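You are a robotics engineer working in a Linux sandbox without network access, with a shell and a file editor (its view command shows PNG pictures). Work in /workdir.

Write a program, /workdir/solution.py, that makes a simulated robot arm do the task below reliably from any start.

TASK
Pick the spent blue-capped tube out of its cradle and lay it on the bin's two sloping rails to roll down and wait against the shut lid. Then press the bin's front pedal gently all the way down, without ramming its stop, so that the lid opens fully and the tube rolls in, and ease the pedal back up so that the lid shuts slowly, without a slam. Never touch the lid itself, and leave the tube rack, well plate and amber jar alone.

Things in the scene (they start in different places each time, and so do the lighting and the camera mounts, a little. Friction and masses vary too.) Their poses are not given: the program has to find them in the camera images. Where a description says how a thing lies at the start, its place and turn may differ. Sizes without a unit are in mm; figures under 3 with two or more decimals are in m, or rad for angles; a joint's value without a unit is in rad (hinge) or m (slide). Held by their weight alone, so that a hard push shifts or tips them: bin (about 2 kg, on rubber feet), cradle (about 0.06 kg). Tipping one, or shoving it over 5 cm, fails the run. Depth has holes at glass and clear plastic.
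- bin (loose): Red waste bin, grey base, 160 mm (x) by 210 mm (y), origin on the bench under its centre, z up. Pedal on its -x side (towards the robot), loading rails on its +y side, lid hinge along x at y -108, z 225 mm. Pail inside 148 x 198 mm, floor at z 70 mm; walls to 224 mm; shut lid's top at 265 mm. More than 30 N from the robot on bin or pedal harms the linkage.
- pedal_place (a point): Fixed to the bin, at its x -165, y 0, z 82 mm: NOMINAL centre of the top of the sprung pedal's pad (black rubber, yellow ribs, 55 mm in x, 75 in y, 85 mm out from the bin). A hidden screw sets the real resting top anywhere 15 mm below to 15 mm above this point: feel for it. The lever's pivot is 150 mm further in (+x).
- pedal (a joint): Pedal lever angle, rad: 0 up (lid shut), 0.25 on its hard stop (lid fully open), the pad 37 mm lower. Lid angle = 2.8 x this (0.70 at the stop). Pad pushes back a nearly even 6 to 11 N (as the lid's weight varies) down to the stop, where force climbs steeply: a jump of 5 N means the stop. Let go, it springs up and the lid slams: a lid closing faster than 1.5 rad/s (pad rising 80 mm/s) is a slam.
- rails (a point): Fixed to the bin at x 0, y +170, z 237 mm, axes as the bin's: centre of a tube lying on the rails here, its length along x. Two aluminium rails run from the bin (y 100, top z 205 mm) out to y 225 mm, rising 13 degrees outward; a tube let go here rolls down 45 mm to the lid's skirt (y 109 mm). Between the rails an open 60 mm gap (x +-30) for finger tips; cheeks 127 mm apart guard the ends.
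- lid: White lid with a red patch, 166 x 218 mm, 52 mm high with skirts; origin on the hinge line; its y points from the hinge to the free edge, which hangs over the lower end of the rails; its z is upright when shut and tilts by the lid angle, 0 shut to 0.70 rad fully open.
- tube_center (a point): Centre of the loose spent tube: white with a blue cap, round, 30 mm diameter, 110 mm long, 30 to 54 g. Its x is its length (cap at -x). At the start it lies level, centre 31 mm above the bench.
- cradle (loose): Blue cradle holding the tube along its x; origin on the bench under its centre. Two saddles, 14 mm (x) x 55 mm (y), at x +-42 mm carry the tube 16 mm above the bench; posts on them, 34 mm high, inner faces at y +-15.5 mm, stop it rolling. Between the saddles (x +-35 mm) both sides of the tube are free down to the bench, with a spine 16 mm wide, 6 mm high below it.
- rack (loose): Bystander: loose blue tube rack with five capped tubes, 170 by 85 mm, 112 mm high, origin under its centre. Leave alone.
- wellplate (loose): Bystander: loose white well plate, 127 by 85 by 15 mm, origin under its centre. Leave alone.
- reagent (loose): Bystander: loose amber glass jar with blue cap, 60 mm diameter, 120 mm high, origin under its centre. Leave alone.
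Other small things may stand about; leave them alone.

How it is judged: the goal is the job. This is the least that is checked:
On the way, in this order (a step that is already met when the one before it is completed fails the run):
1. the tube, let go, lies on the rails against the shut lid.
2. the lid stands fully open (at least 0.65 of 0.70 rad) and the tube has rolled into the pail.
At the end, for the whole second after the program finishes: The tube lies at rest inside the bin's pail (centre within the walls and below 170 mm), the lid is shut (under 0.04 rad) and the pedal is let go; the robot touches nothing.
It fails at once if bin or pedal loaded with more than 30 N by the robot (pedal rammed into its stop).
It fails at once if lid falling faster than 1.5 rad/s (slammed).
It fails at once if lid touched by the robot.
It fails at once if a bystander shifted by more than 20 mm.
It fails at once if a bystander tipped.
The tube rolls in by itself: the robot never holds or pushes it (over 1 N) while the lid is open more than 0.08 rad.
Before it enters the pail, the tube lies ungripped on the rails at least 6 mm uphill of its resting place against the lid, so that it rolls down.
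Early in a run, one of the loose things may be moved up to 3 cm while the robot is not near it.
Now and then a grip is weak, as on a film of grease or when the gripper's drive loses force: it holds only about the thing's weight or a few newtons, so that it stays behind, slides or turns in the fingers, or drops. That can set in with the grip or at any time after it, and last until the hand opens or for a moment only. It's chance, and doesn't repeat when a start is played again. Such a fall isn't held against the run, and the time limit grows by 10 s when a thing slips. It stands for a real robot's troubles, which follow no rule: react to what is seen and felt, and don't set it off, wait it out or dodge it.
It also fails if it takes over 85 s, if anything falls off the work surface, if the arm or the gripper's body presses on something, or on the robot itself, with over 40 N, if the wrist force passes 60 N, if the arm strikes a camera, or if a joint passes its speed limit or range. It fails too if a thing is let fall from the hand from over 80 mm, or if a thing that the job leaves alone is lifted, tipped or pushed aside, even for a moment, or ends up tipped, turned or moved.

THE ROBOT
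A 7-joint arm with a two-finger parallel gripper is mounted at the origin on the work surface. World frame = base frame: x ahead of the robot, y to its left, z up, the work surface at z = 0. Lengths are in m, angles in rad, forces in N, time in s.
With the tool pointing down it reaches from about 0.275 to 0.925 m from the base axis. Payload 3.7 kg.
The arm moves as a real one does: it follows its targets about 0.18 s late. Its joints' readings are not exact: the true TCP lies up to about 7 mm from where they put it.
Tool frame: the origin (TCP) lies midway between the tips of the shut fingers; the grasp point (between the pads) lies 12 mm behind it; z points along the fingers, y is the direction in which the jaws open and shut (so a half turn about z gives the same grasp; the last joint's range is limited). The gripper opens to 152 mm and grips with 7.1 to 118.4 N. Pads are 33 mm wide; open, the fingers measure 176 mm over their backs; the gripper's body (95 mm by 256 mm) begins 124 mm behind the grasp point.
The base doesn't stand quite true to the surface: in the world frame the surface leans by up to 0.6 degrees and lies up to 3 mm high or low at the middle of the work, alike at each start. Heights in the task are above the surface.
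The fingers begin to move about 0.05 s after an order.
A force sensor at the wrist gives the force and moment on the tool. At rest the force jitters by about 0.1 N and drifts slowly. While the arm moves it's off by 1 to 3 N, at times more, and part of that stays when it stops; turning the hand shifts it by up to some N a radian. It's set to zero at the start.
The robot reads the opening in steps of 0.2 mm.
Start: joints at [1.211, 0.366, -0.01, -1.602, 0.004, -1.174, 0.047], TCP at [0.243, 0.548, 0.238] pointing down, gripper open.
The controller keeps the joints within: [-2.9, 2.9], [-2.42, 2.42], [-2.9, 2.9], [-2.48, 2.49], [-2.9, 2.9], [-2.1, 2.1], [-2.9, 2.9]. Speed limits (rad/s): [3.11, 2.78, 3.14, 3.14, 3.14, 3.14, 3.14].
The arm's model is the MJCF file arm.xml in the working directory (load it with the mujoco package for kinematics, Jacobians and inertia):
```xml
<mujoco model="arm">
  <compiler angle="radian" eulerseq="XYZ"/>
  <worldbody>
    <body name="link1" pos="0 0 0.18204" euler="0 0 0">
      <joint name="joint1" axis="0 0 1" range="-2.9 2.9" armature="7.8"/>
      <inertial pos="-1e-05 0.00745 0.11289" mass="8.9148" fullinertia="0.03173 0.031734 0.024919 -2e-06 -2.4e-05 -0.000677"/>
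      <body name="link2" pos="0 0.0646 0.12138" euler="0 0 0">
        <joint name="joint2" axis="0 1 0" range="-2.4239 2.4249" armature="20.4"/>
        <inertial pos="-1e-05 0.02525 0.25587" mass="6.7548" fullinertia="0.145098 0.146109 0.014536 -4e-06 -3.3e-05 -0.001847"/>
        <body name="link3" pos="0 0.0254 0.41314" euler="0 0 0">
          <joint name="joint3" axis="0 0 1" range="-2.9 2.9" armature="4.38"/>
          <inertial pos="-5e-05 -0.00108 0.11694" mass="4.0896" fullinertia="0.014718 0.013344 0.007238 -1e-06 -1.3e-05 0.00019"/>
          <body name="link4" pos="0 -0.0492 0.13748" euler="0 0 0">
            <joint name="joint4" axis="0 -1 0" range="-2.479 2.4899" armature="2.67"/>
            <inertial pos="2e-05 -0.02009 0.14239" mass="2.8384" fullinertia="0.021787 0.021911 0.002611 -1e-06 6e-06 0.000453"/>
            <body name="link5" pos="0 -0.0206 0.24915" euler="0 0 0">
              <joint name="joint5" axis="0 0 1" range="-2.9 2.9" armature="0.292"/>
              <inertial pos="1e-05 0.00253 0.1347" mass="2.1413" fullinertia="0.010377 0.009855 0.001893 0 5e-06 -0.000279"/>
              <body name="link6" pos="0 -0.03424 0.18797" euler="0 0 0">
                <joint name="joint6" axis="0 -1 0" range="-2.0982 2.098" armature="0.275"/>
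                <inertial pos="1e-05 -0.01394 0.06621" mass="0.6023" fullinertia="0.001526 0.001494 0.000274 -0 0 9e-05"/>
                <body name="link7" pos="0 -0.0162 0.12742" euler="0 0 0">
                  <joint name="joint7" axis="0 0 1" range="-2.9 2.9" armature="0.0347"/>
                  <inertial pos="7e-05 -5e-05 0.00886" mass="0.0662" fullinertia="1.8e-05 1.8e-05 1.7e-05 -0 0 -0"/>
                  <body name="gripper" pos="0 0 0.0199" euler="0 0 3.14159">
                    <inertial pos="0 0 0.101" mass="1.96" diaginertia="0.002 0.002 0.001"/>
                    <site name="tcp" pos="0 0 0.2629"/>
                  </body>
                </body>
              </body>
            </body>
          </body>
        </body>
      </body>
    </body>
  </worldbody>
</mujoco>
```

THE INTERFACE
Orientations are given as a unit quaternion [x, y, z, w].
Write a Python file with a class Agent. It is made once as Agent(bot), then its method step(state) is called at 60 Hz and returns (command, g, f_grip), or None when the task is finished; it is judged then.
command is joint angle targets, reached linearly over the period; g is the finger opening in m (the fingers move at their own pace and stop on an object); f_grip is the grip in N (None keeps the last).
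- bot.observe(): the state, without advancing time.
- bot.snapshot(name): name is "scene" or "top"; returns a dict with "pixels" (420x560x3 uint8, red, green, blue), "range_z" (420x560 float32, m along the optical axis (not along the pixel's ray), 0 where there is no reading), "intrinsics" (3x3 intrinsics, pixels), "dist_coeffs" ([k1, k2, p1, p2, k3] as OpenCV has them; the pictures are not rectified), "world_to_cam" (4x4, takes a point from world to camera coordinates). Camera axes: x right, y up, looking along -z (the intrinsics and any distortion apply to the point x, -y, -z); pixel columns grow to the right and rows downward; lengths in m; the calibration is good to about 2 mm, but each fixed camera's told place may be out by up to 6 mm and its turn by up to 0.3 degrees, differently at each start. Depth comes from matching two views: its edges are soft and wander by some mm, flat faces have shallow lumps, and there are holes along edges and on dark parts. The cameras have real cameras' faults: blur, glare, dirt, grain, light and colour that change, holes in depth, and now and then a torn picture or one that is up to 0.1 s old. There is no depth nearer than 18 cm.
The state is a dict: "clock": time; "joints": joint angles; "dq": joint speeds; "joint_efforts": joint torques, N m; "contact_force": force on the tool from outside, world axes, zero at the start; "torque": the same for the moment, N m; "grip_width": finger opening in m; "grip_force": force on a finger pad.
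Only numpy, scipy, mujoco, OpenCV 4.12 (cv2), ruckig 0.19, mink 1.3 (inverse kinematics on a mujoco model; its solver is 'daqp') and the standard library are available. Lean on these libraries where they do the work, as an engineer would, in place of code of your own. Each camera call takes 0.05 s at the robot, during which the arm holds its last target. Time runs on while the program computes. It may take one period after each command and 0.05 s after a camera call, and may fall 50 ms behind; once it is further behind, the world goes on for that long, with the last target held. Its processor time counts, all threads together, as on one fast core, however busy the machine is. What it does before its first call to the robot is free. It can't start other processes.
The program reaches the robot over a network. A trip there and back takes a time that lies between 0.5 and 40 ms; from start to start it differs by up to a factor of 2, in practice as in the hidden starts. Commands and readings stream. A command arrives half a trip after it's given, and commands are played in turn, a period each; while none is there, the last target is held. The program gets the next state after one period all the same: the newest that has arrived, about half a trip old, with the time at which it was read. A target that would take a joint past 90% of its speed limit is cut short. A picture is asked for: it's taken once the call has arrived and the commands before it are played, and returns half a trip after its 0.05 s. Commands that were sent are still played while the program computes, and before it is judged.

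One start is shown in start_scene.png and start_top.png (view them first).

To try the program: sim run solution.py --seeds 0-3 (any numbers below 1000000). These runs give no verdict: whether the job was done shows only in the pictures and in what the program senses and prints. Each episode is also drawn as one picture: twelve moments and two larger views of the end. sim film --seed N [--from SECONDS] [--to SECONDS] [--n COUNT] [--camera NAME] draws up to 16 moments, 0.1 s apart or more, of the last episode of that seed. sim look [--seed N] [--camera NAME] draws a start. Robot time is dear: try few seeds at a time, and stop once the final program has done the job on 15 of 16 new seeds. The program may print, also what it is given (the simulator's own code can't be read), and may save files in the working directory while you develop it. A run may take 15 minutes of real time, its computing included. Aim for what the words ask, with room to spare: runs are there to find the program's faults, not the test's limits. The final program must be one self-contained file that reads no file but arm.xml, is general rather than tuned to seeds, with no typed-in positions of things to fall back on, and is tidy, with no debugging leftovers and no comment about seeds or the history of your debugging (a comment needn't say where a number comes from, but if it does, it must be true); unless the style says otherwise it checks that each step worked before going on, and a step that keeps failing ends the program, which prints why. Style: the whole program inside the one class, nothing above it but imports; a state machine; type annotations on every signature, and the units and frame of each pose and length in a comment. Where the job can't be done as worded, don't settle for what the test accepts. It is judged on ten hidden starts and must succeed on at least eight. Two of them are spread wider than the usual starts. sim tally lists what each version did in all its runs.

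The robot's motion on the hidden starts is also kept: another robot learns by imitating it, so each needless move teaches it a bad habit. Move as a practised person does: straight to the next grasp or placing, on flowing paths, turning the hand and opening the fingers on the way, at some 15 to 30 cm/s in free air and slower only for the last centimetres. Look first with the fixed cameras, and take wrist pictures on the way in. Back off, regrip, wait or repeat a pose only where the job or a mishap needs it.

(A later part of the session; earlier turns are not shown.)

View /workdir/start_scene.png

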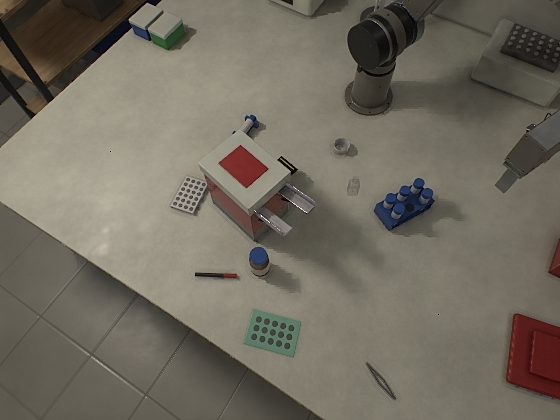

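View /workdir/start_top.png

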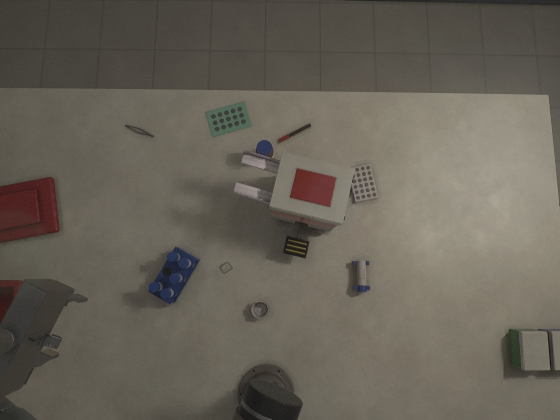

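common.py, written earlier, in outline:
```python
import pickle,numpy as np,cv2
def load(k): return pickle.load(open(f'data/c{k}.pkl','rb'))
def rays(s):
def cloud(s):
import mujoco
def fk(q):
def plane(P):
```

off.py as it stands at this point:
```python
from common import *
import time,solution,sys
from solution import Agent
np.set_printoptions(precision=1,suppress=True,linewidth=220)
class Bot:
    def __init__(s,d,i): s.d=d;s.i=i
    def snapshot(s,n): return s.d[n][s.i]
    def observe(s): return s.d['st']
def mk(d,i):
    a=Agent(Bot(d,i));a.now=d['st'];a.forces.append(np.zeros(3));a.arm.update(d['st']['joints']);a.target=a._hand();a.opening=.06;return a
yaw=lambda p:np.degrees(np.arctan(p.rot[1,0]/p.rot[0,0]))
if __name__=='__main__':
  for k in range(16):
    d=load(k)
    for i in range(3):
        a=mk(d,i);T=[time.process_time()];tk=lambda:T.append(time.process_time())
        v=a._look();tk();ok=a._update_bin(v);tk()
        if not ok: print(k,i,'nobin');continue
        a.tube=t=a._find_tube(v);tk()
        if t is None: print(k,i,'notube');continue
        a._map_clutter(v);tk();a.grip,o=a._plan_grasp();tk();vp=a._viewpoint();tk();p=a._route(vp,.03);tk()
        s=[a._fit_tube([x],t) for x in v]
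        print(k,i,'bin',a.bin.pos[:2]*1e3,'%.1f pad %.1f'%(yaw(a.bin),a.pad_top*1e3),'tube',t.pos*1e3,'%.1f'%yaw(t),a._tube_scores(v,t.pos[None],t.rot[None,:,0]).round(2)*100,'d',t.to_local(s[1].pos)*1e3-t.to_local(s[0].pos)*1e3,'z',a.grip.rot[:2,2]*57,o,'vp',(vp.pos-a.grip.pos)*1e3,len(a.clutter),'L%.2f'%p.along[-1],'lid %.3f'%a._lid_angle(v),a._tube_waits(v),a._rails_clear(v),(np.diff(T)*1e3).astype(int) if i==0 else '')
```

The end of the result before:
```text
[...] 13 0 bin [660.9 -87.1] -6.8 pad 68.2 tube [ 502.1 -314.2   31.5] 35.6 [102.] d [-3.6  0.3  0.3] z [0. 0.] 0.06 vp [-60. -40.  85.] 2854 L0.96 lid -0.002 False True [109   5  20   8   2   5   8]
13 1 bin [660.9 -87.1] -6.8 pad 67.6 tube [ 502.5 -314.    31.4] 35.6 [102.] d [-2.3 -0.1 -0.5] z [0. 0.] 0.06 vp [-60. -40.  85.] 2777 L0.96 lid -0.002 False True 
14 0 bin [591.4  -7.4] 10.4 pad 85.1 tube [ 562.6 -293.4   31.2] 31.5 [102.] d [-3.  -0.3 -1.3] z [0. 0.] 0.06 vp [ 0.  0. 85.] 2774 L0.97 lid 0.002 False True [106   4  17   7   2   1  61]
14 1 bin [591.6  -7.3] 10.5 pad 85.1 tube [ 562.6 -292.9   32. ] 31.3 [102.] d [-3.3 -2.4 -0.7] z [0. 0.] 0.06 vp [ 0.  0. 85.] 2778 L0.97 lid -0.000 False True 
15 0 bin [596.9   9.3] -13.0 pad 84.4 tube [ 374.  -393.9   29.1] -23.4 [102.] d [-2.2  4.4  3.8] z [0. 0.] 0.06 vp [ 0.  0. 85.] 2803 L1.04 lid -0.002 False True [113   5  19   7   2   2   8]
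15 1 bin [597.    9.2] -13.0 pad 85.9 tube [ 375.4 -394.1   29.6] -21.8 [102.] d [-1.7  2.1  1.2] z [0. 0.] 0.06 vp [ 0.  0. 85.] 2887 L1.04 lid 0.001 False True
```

```bash
cd /workdir; mkdir -p logs; cat > tail.py <<'E'


Base = Agent
import pickle, time, os
np.set_printoptions(precision=1, suppress=True, linewidth=200)
class Spy:
    def __init__(s, bot, a): s.bot=bot; s.a=a
    def snapshot(s, n):
        r=s.bot.snapshot(n); s.a.shots.append((s.a.state,n,r,s.bot.observe())); return r
    def observe(s): return s.bot.observe()
class Agent(Base):
    def __init__(s, bot):
        s.shots=[]; s.log=[]; s.last=None; s.seq=[]
        Base.__init__(s, Spy(bot,s))
    def step(s, st):
        try: r=Base.step(s, st)
        except Exception:
            import traceback; print(traceback.format_exc()); r=None
        if s.state!=s.last: s.seq.append('%s %.1f'%(s.state,st['clock'])); s.last=s.state
        s.log.append((st,s.state,s.target.pos.copy(),s._hand().pos,s._force(),s.arm.q))
        if r is not None: r=s.hook(r)
        if r is None:
            print(' | '.join(s.seq))
            P=[l for l in s.log if l[1]=='press']
            if P and s.touch: print('press: top seen %.1f felt %.1f depth %.1f Fmax %.1f'%(s.pad_top*1e3,s.touch.pos[2]*1e3,(s.touch.pos[2]-min(l[3][2] for l in P))*1e3,max(np.linalg.norm(l[4]) for l in P)))
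            name='logs/%d_%d.pkl'%(s.bin.pos[0]*1e2,s.bin.pos[1]*1e2); print(name)
            pickle.dump((s.log,s.shots,(s.bin.pos,s.bin.rot)),open(name,'wb'))
        return r
    def hook(s,r): return r
    def _update_bias(s,v):
        Base._update_bias(s,v); print(s.state,'bias',s.bias*1e3)
    def _update_bin(s,v):
        b=s.bin; r=Base._update_bin(s,v)
        if b is not s.bin: print('BIN MOVED',(s.bin.pos-b.pos)*1e3)
        return r
    def _find_tube(s,v,near=None):
        t=Base._find_tube(s,v,near)
        print(s.state,'tube',None if t is None else (t.pos*1e3,np.degrees([np.arctan2(t.rot[1,0],t.rot[0,0]),np.arcsin(t.rot[2,0])])))
        return t
    def _plan_grasp(s):
        g=Base._plan_grasp(s)
        if abs(g[0].rot[2,2])<.999 or g[1]<.06: print('tilt',g[0].rot[2,:2]*57,g[1])
        return g
    def _update_held(s,v):
        a=s.held.pos; Base._update_held(s,v); print('held',a*1e3,s.held.pos*1e3,'pitch %.2f'%s.held.rot[2,0],'w %.1f'%(s.now['grip_width']*1e3))
    def _feel_down(s,*a,**k):
        yield from Base._feel_down(s,*a,**k); print('touchdown dz %.1f'%((s.target.pos[2]-s._lay_pose().pos[2])*1e3),s._force())
    def _lid_angle(s,v):
        a=Base._lid_angle(s,v); print('lid %.3f'%a,'clear',s._rails_clear(v)); return a
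E
cat > pl.py <<'E'
from common import *
import sys
log,shots,(bp,bR)=pickle.load(open(sys.argv[1],'rb'))
t0,t1=(float(sys.argv[2]),float(sys.argv[3])) if len(sys.argv)>2 else (0,99)
log=[l for l in log if t0<=l[0]['clock']<=t1]
t=np.array([l[0]['clock'] for l in log]);H=np.array([l[3] for l in log])
v=np.r_[0,np.linalg.norm(np.diff(H,axis=0),axis=1)/np.maximum(np.diff(t),1e-2)]
plot('o.png',t,[('pos bin',(H-bp)@bR*1e3),('z cmd/meas',np.c_[[l[2][2] for l in log],H[:,2]]*1e3),('speed cm/s',np.minimum(v*100,50)),('F',np.array([l[4] for l in log])@bR),('w,gf',[(min(l[0]['grip_width']*1e3,65),l[0]['grip_force']) for l in log]),('q',[l[5] for l in log])])
E
cat > go.sh <<'E'
cat solution.py tail.py $2 > dev.py; sim run dev.py --seeds $1
E
sh go.sh 0-0
```

```text
seed 0: ran (26.54 s, 0.38 s of it while the program computed)
  peaks (forces smoothed over 0.04 s; joint_speed as a share of its limit): {'wrist_N': 17.17, 'joint_speed': 0.24}
  printed:
    survey tube (array([ 456.2, -455.8,   29.6]), array([4., 0.]))
    BIN MOVED [  2.7 -16.9   0. ]
    approach bias [0.8 1.2 0.8]
    approach tube (array([ 455.1, -454.6,   27.6]), array([12.9,  0. ]))
    lay bias [ 0.3  1.5 -0.1]
    held [  0.   0. -16.] [ -0.7   0.  -17.6] pitch 0.00 w 32.0
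    touchdown dz -1.7 [0.1 0.2 2.8]
    go_to_pedal bias [ 3.2  1.6 -0.7]
    lid 0.701 clear True
    lid -0.002 clear True
    Done: the tube has rolled into the bin and the lid is shut.
    approach 0.0 | grasp 4.9 | carry 6.9 | lay 10.5 | go_to_pedal 13.2 | press 15.7 | ease 21.8 | confirm 24.8 | done 25.1
    press: top seen 91.8 felt 86.6 depth 39.8 Fmax 17.9
    logs/64_-12.pkl
seed 0 drawn, picture: /workdir/pics/film_18_0.png
1 run
```

```bash
cd /workdir; python pl.py logs/64_-12.pkl 12 26; cp o.png o2.png; python pl.py logs/64_-12.pkl
```

View /workdir/o.png

View /workdir/o2.png

View /workdir/pics/film_18_0.png

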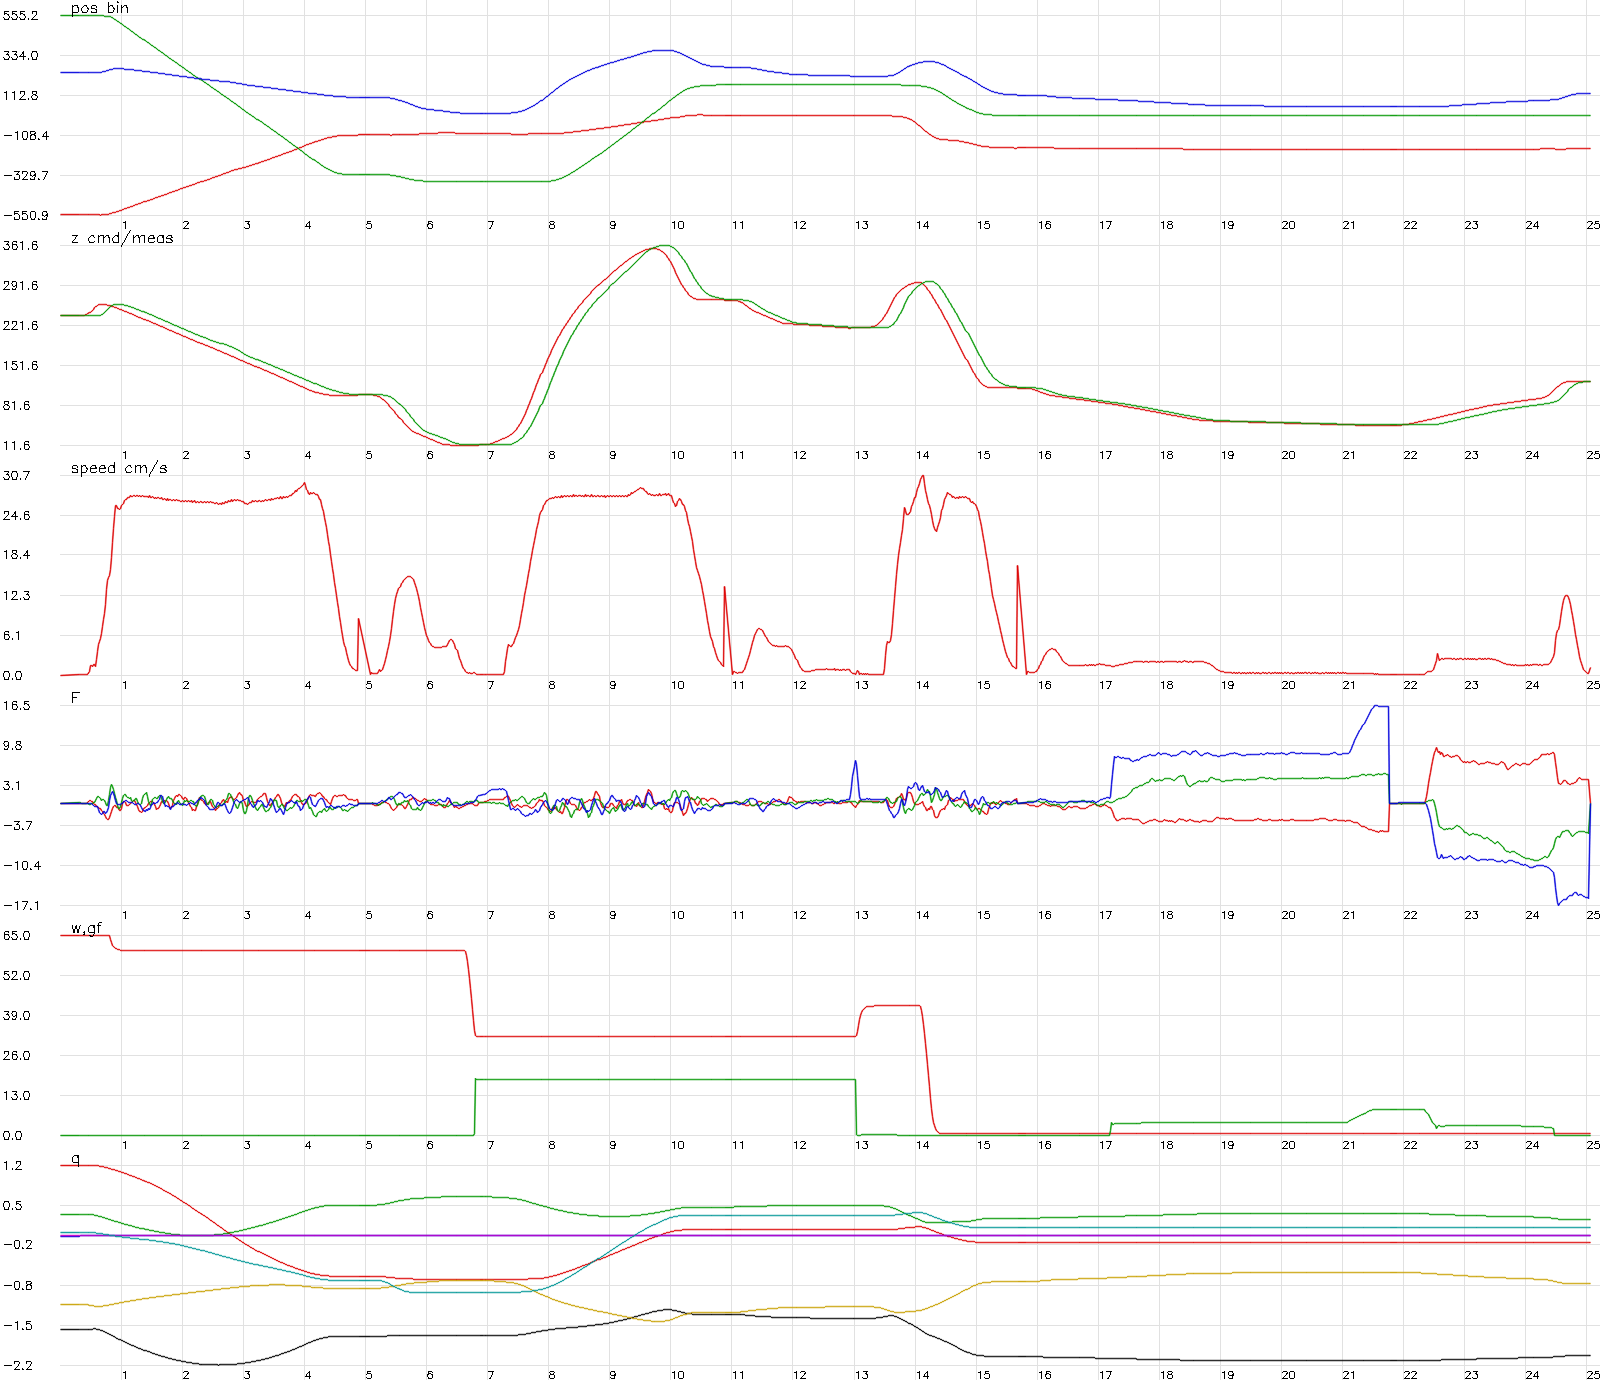

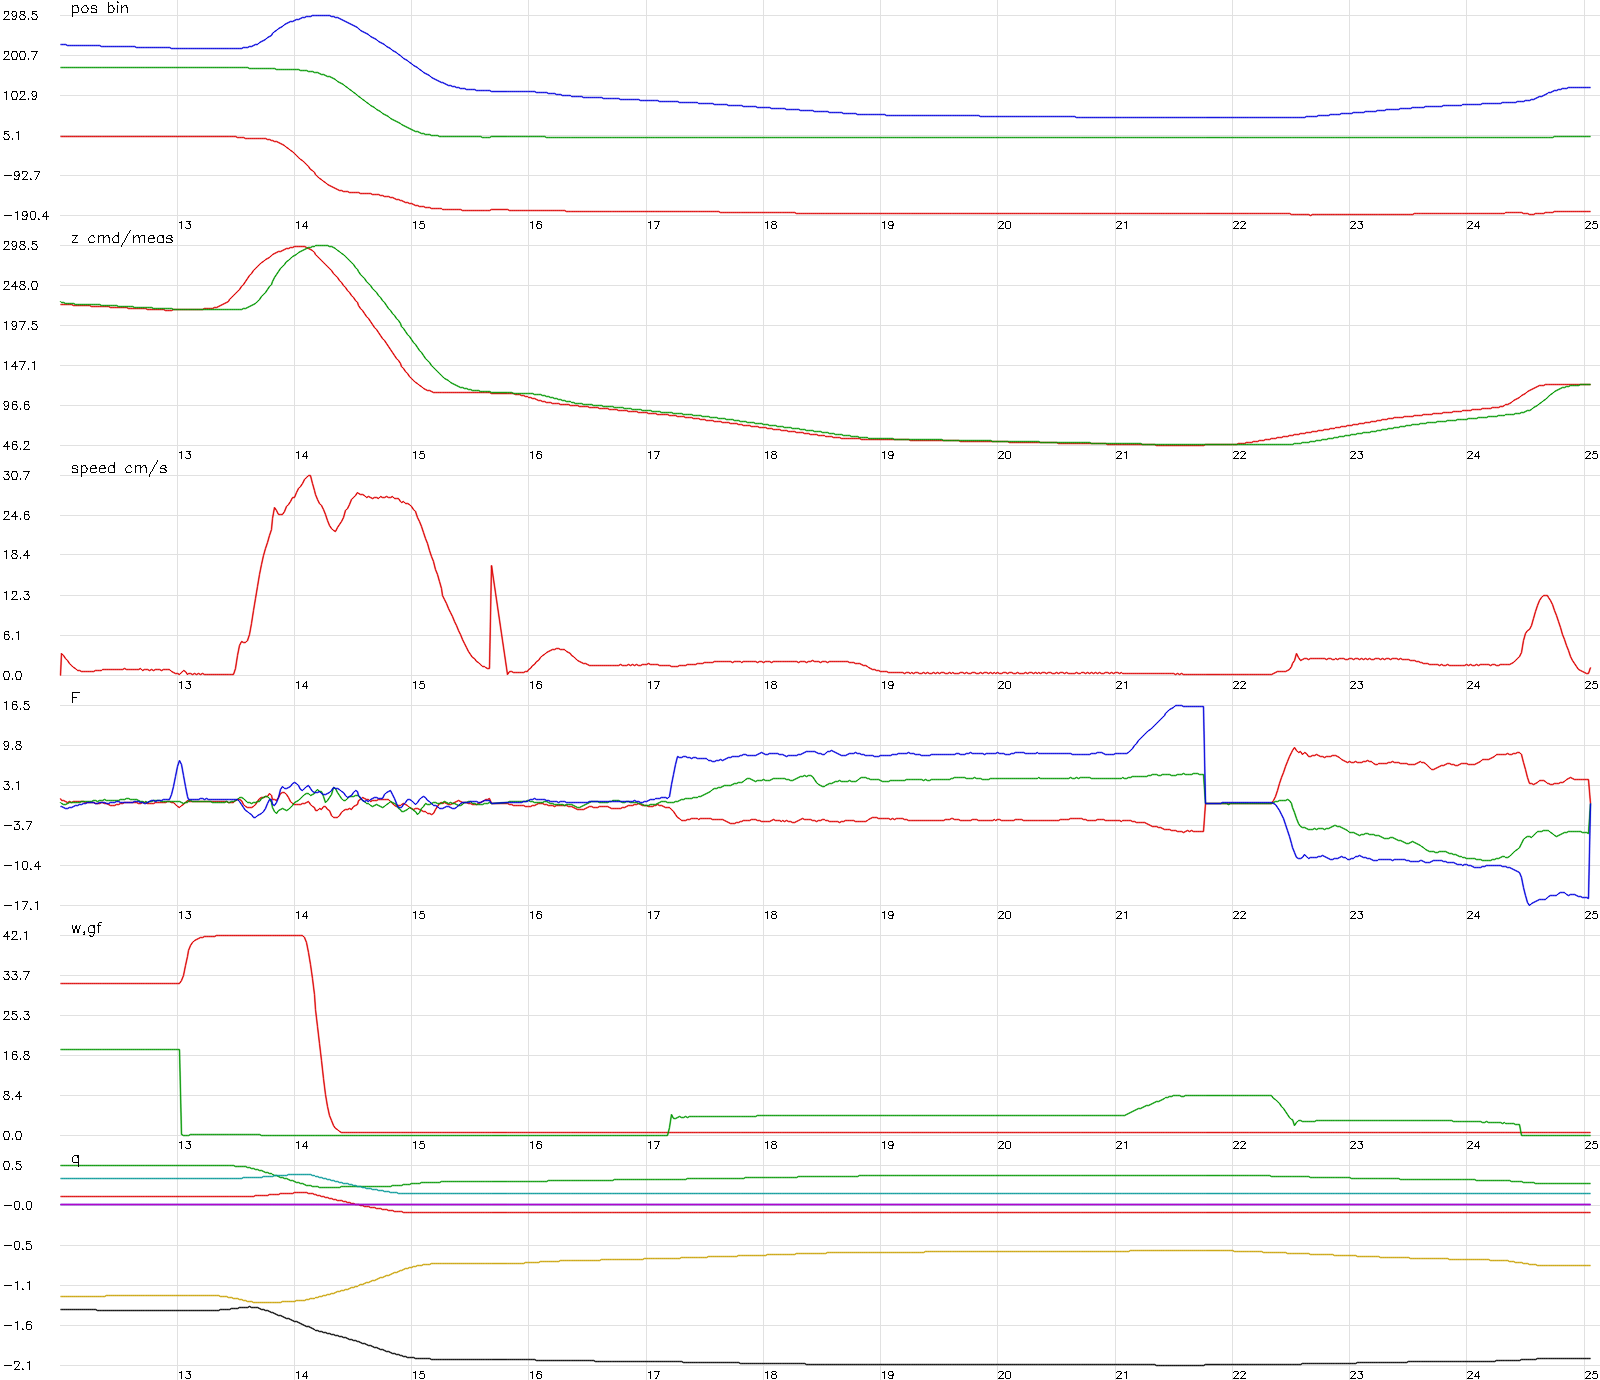

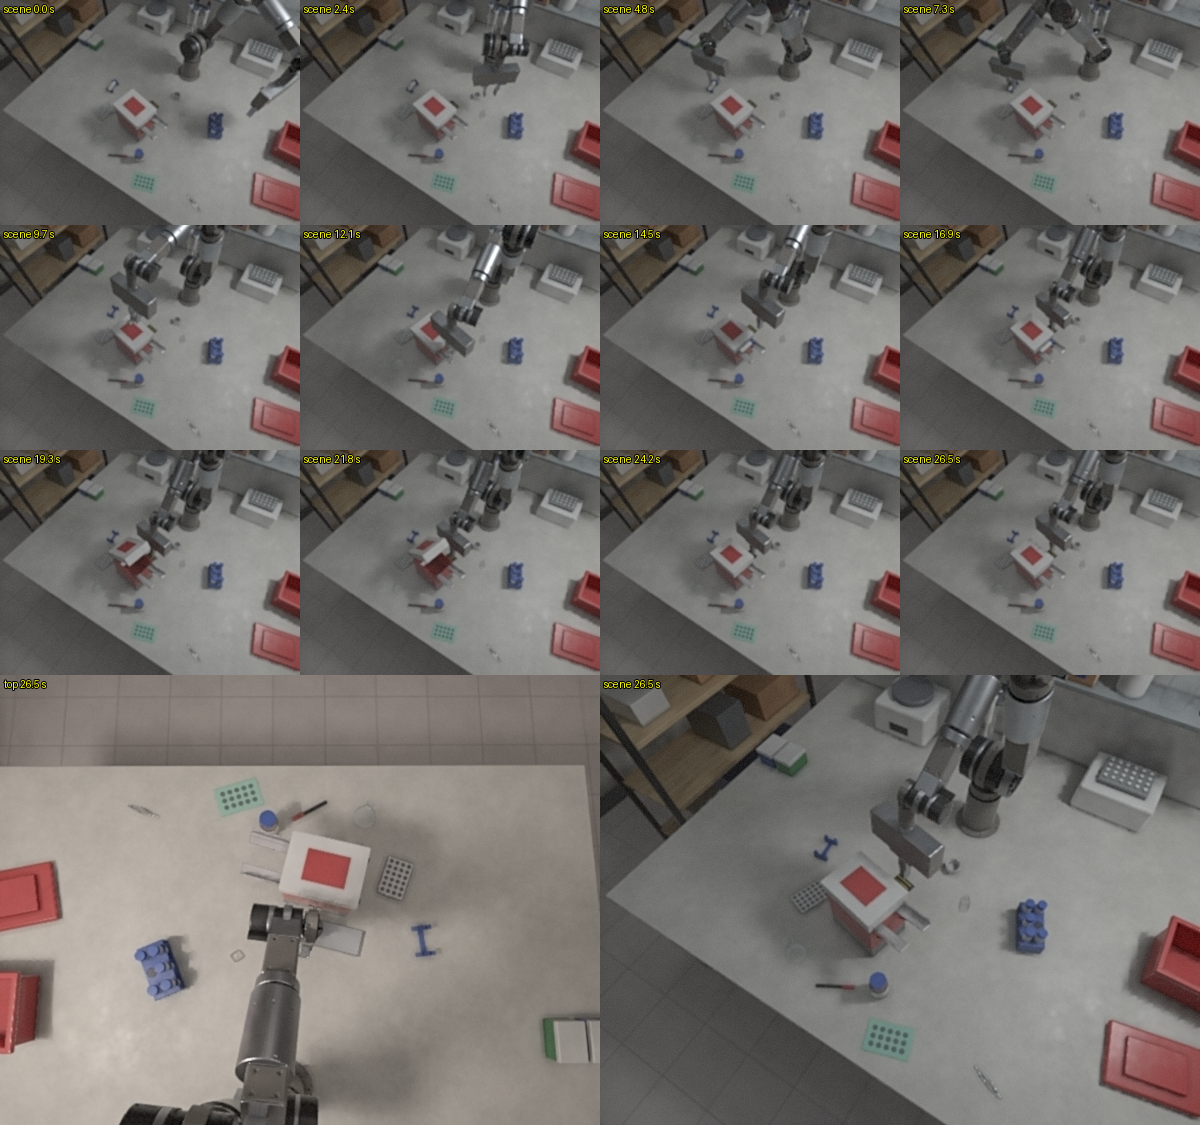

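```bash
cd /workdir; cat > rp.py <<'E'
from off import *
def replay(name):
    log,shots,b=pickle.load(open(name,'rb'))
    L=[dict(state=shots[i][0],top=[shots[i][2]],scene=[shots[i+1][2]],st=shots[i+1][3]) for i in range(0,len(shots),2)]
    a=mk(L[0],0)
    for d in L:
        a.bot.d=d;v=a._look();a.arm.update(d['st']['joints']);a.target=a._hand();a._update_bin(v)
        yield a,d['state'],v
def crop(v,c,r=.13,t=None):
    out=[]
    for x in v:
        w=x.camera.window(c,r);im=x.rgb[w][...,::-1].copy();z=x.points[w][...,2]
        b=cv2.applyColorMap(np.clip((np.nan_to_num(z)-c[2]+.05)/0.12*255,0,255).astype('u1'),cv2.COLORMAP_TURBO);b[np.isnan(z)]=0
        for i in(im,b):
            k=400/i.shape[0];k2=400/i.shape[1];i=cv2.resize(i,(400,400),interpolation=cv2.INTER_NEAREST)
            if t is not None:
                rr,cc=x.camera.pixel(t.to_bench(np.array([[-.055,0,0],[.055,0,0]])))
                for a,b_ in zip(rr,cc): cv2.circle(i,(int((b_-w[1].start+.5)*k2),int((a-w[0].start+.5)*k)),4,(255,0,255),-1)
            out.append(i)
    return np.hstack(out)
if __name__=='__main__':
    rows=[]
    for a,s,v in replay(sys.argv[1]):
        if s in('survey','approach','recover'):
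            if s=='approach': a._update_bias(v)
            t=a._find_tube(v)
            if t: print(s,t.pos*1e3,yaw(t));rows.append(crop(v,t.pos,t=t))
        else: rows.append(crop(v,a.bin.to_bench(a.RAILS+[0,0,.03*(s=='lay')])))
    cv2.imwrite('o.png',np.vstack(rows[:6]))
E
python rp.py logs/64_-12.pkl
```

View /workdir/o.png

```text
survey [ 456.2 -455.8   29.6] 3.9775255358333674
approach [ 455.1 -454.6   27.6] 12.871114044087227
```

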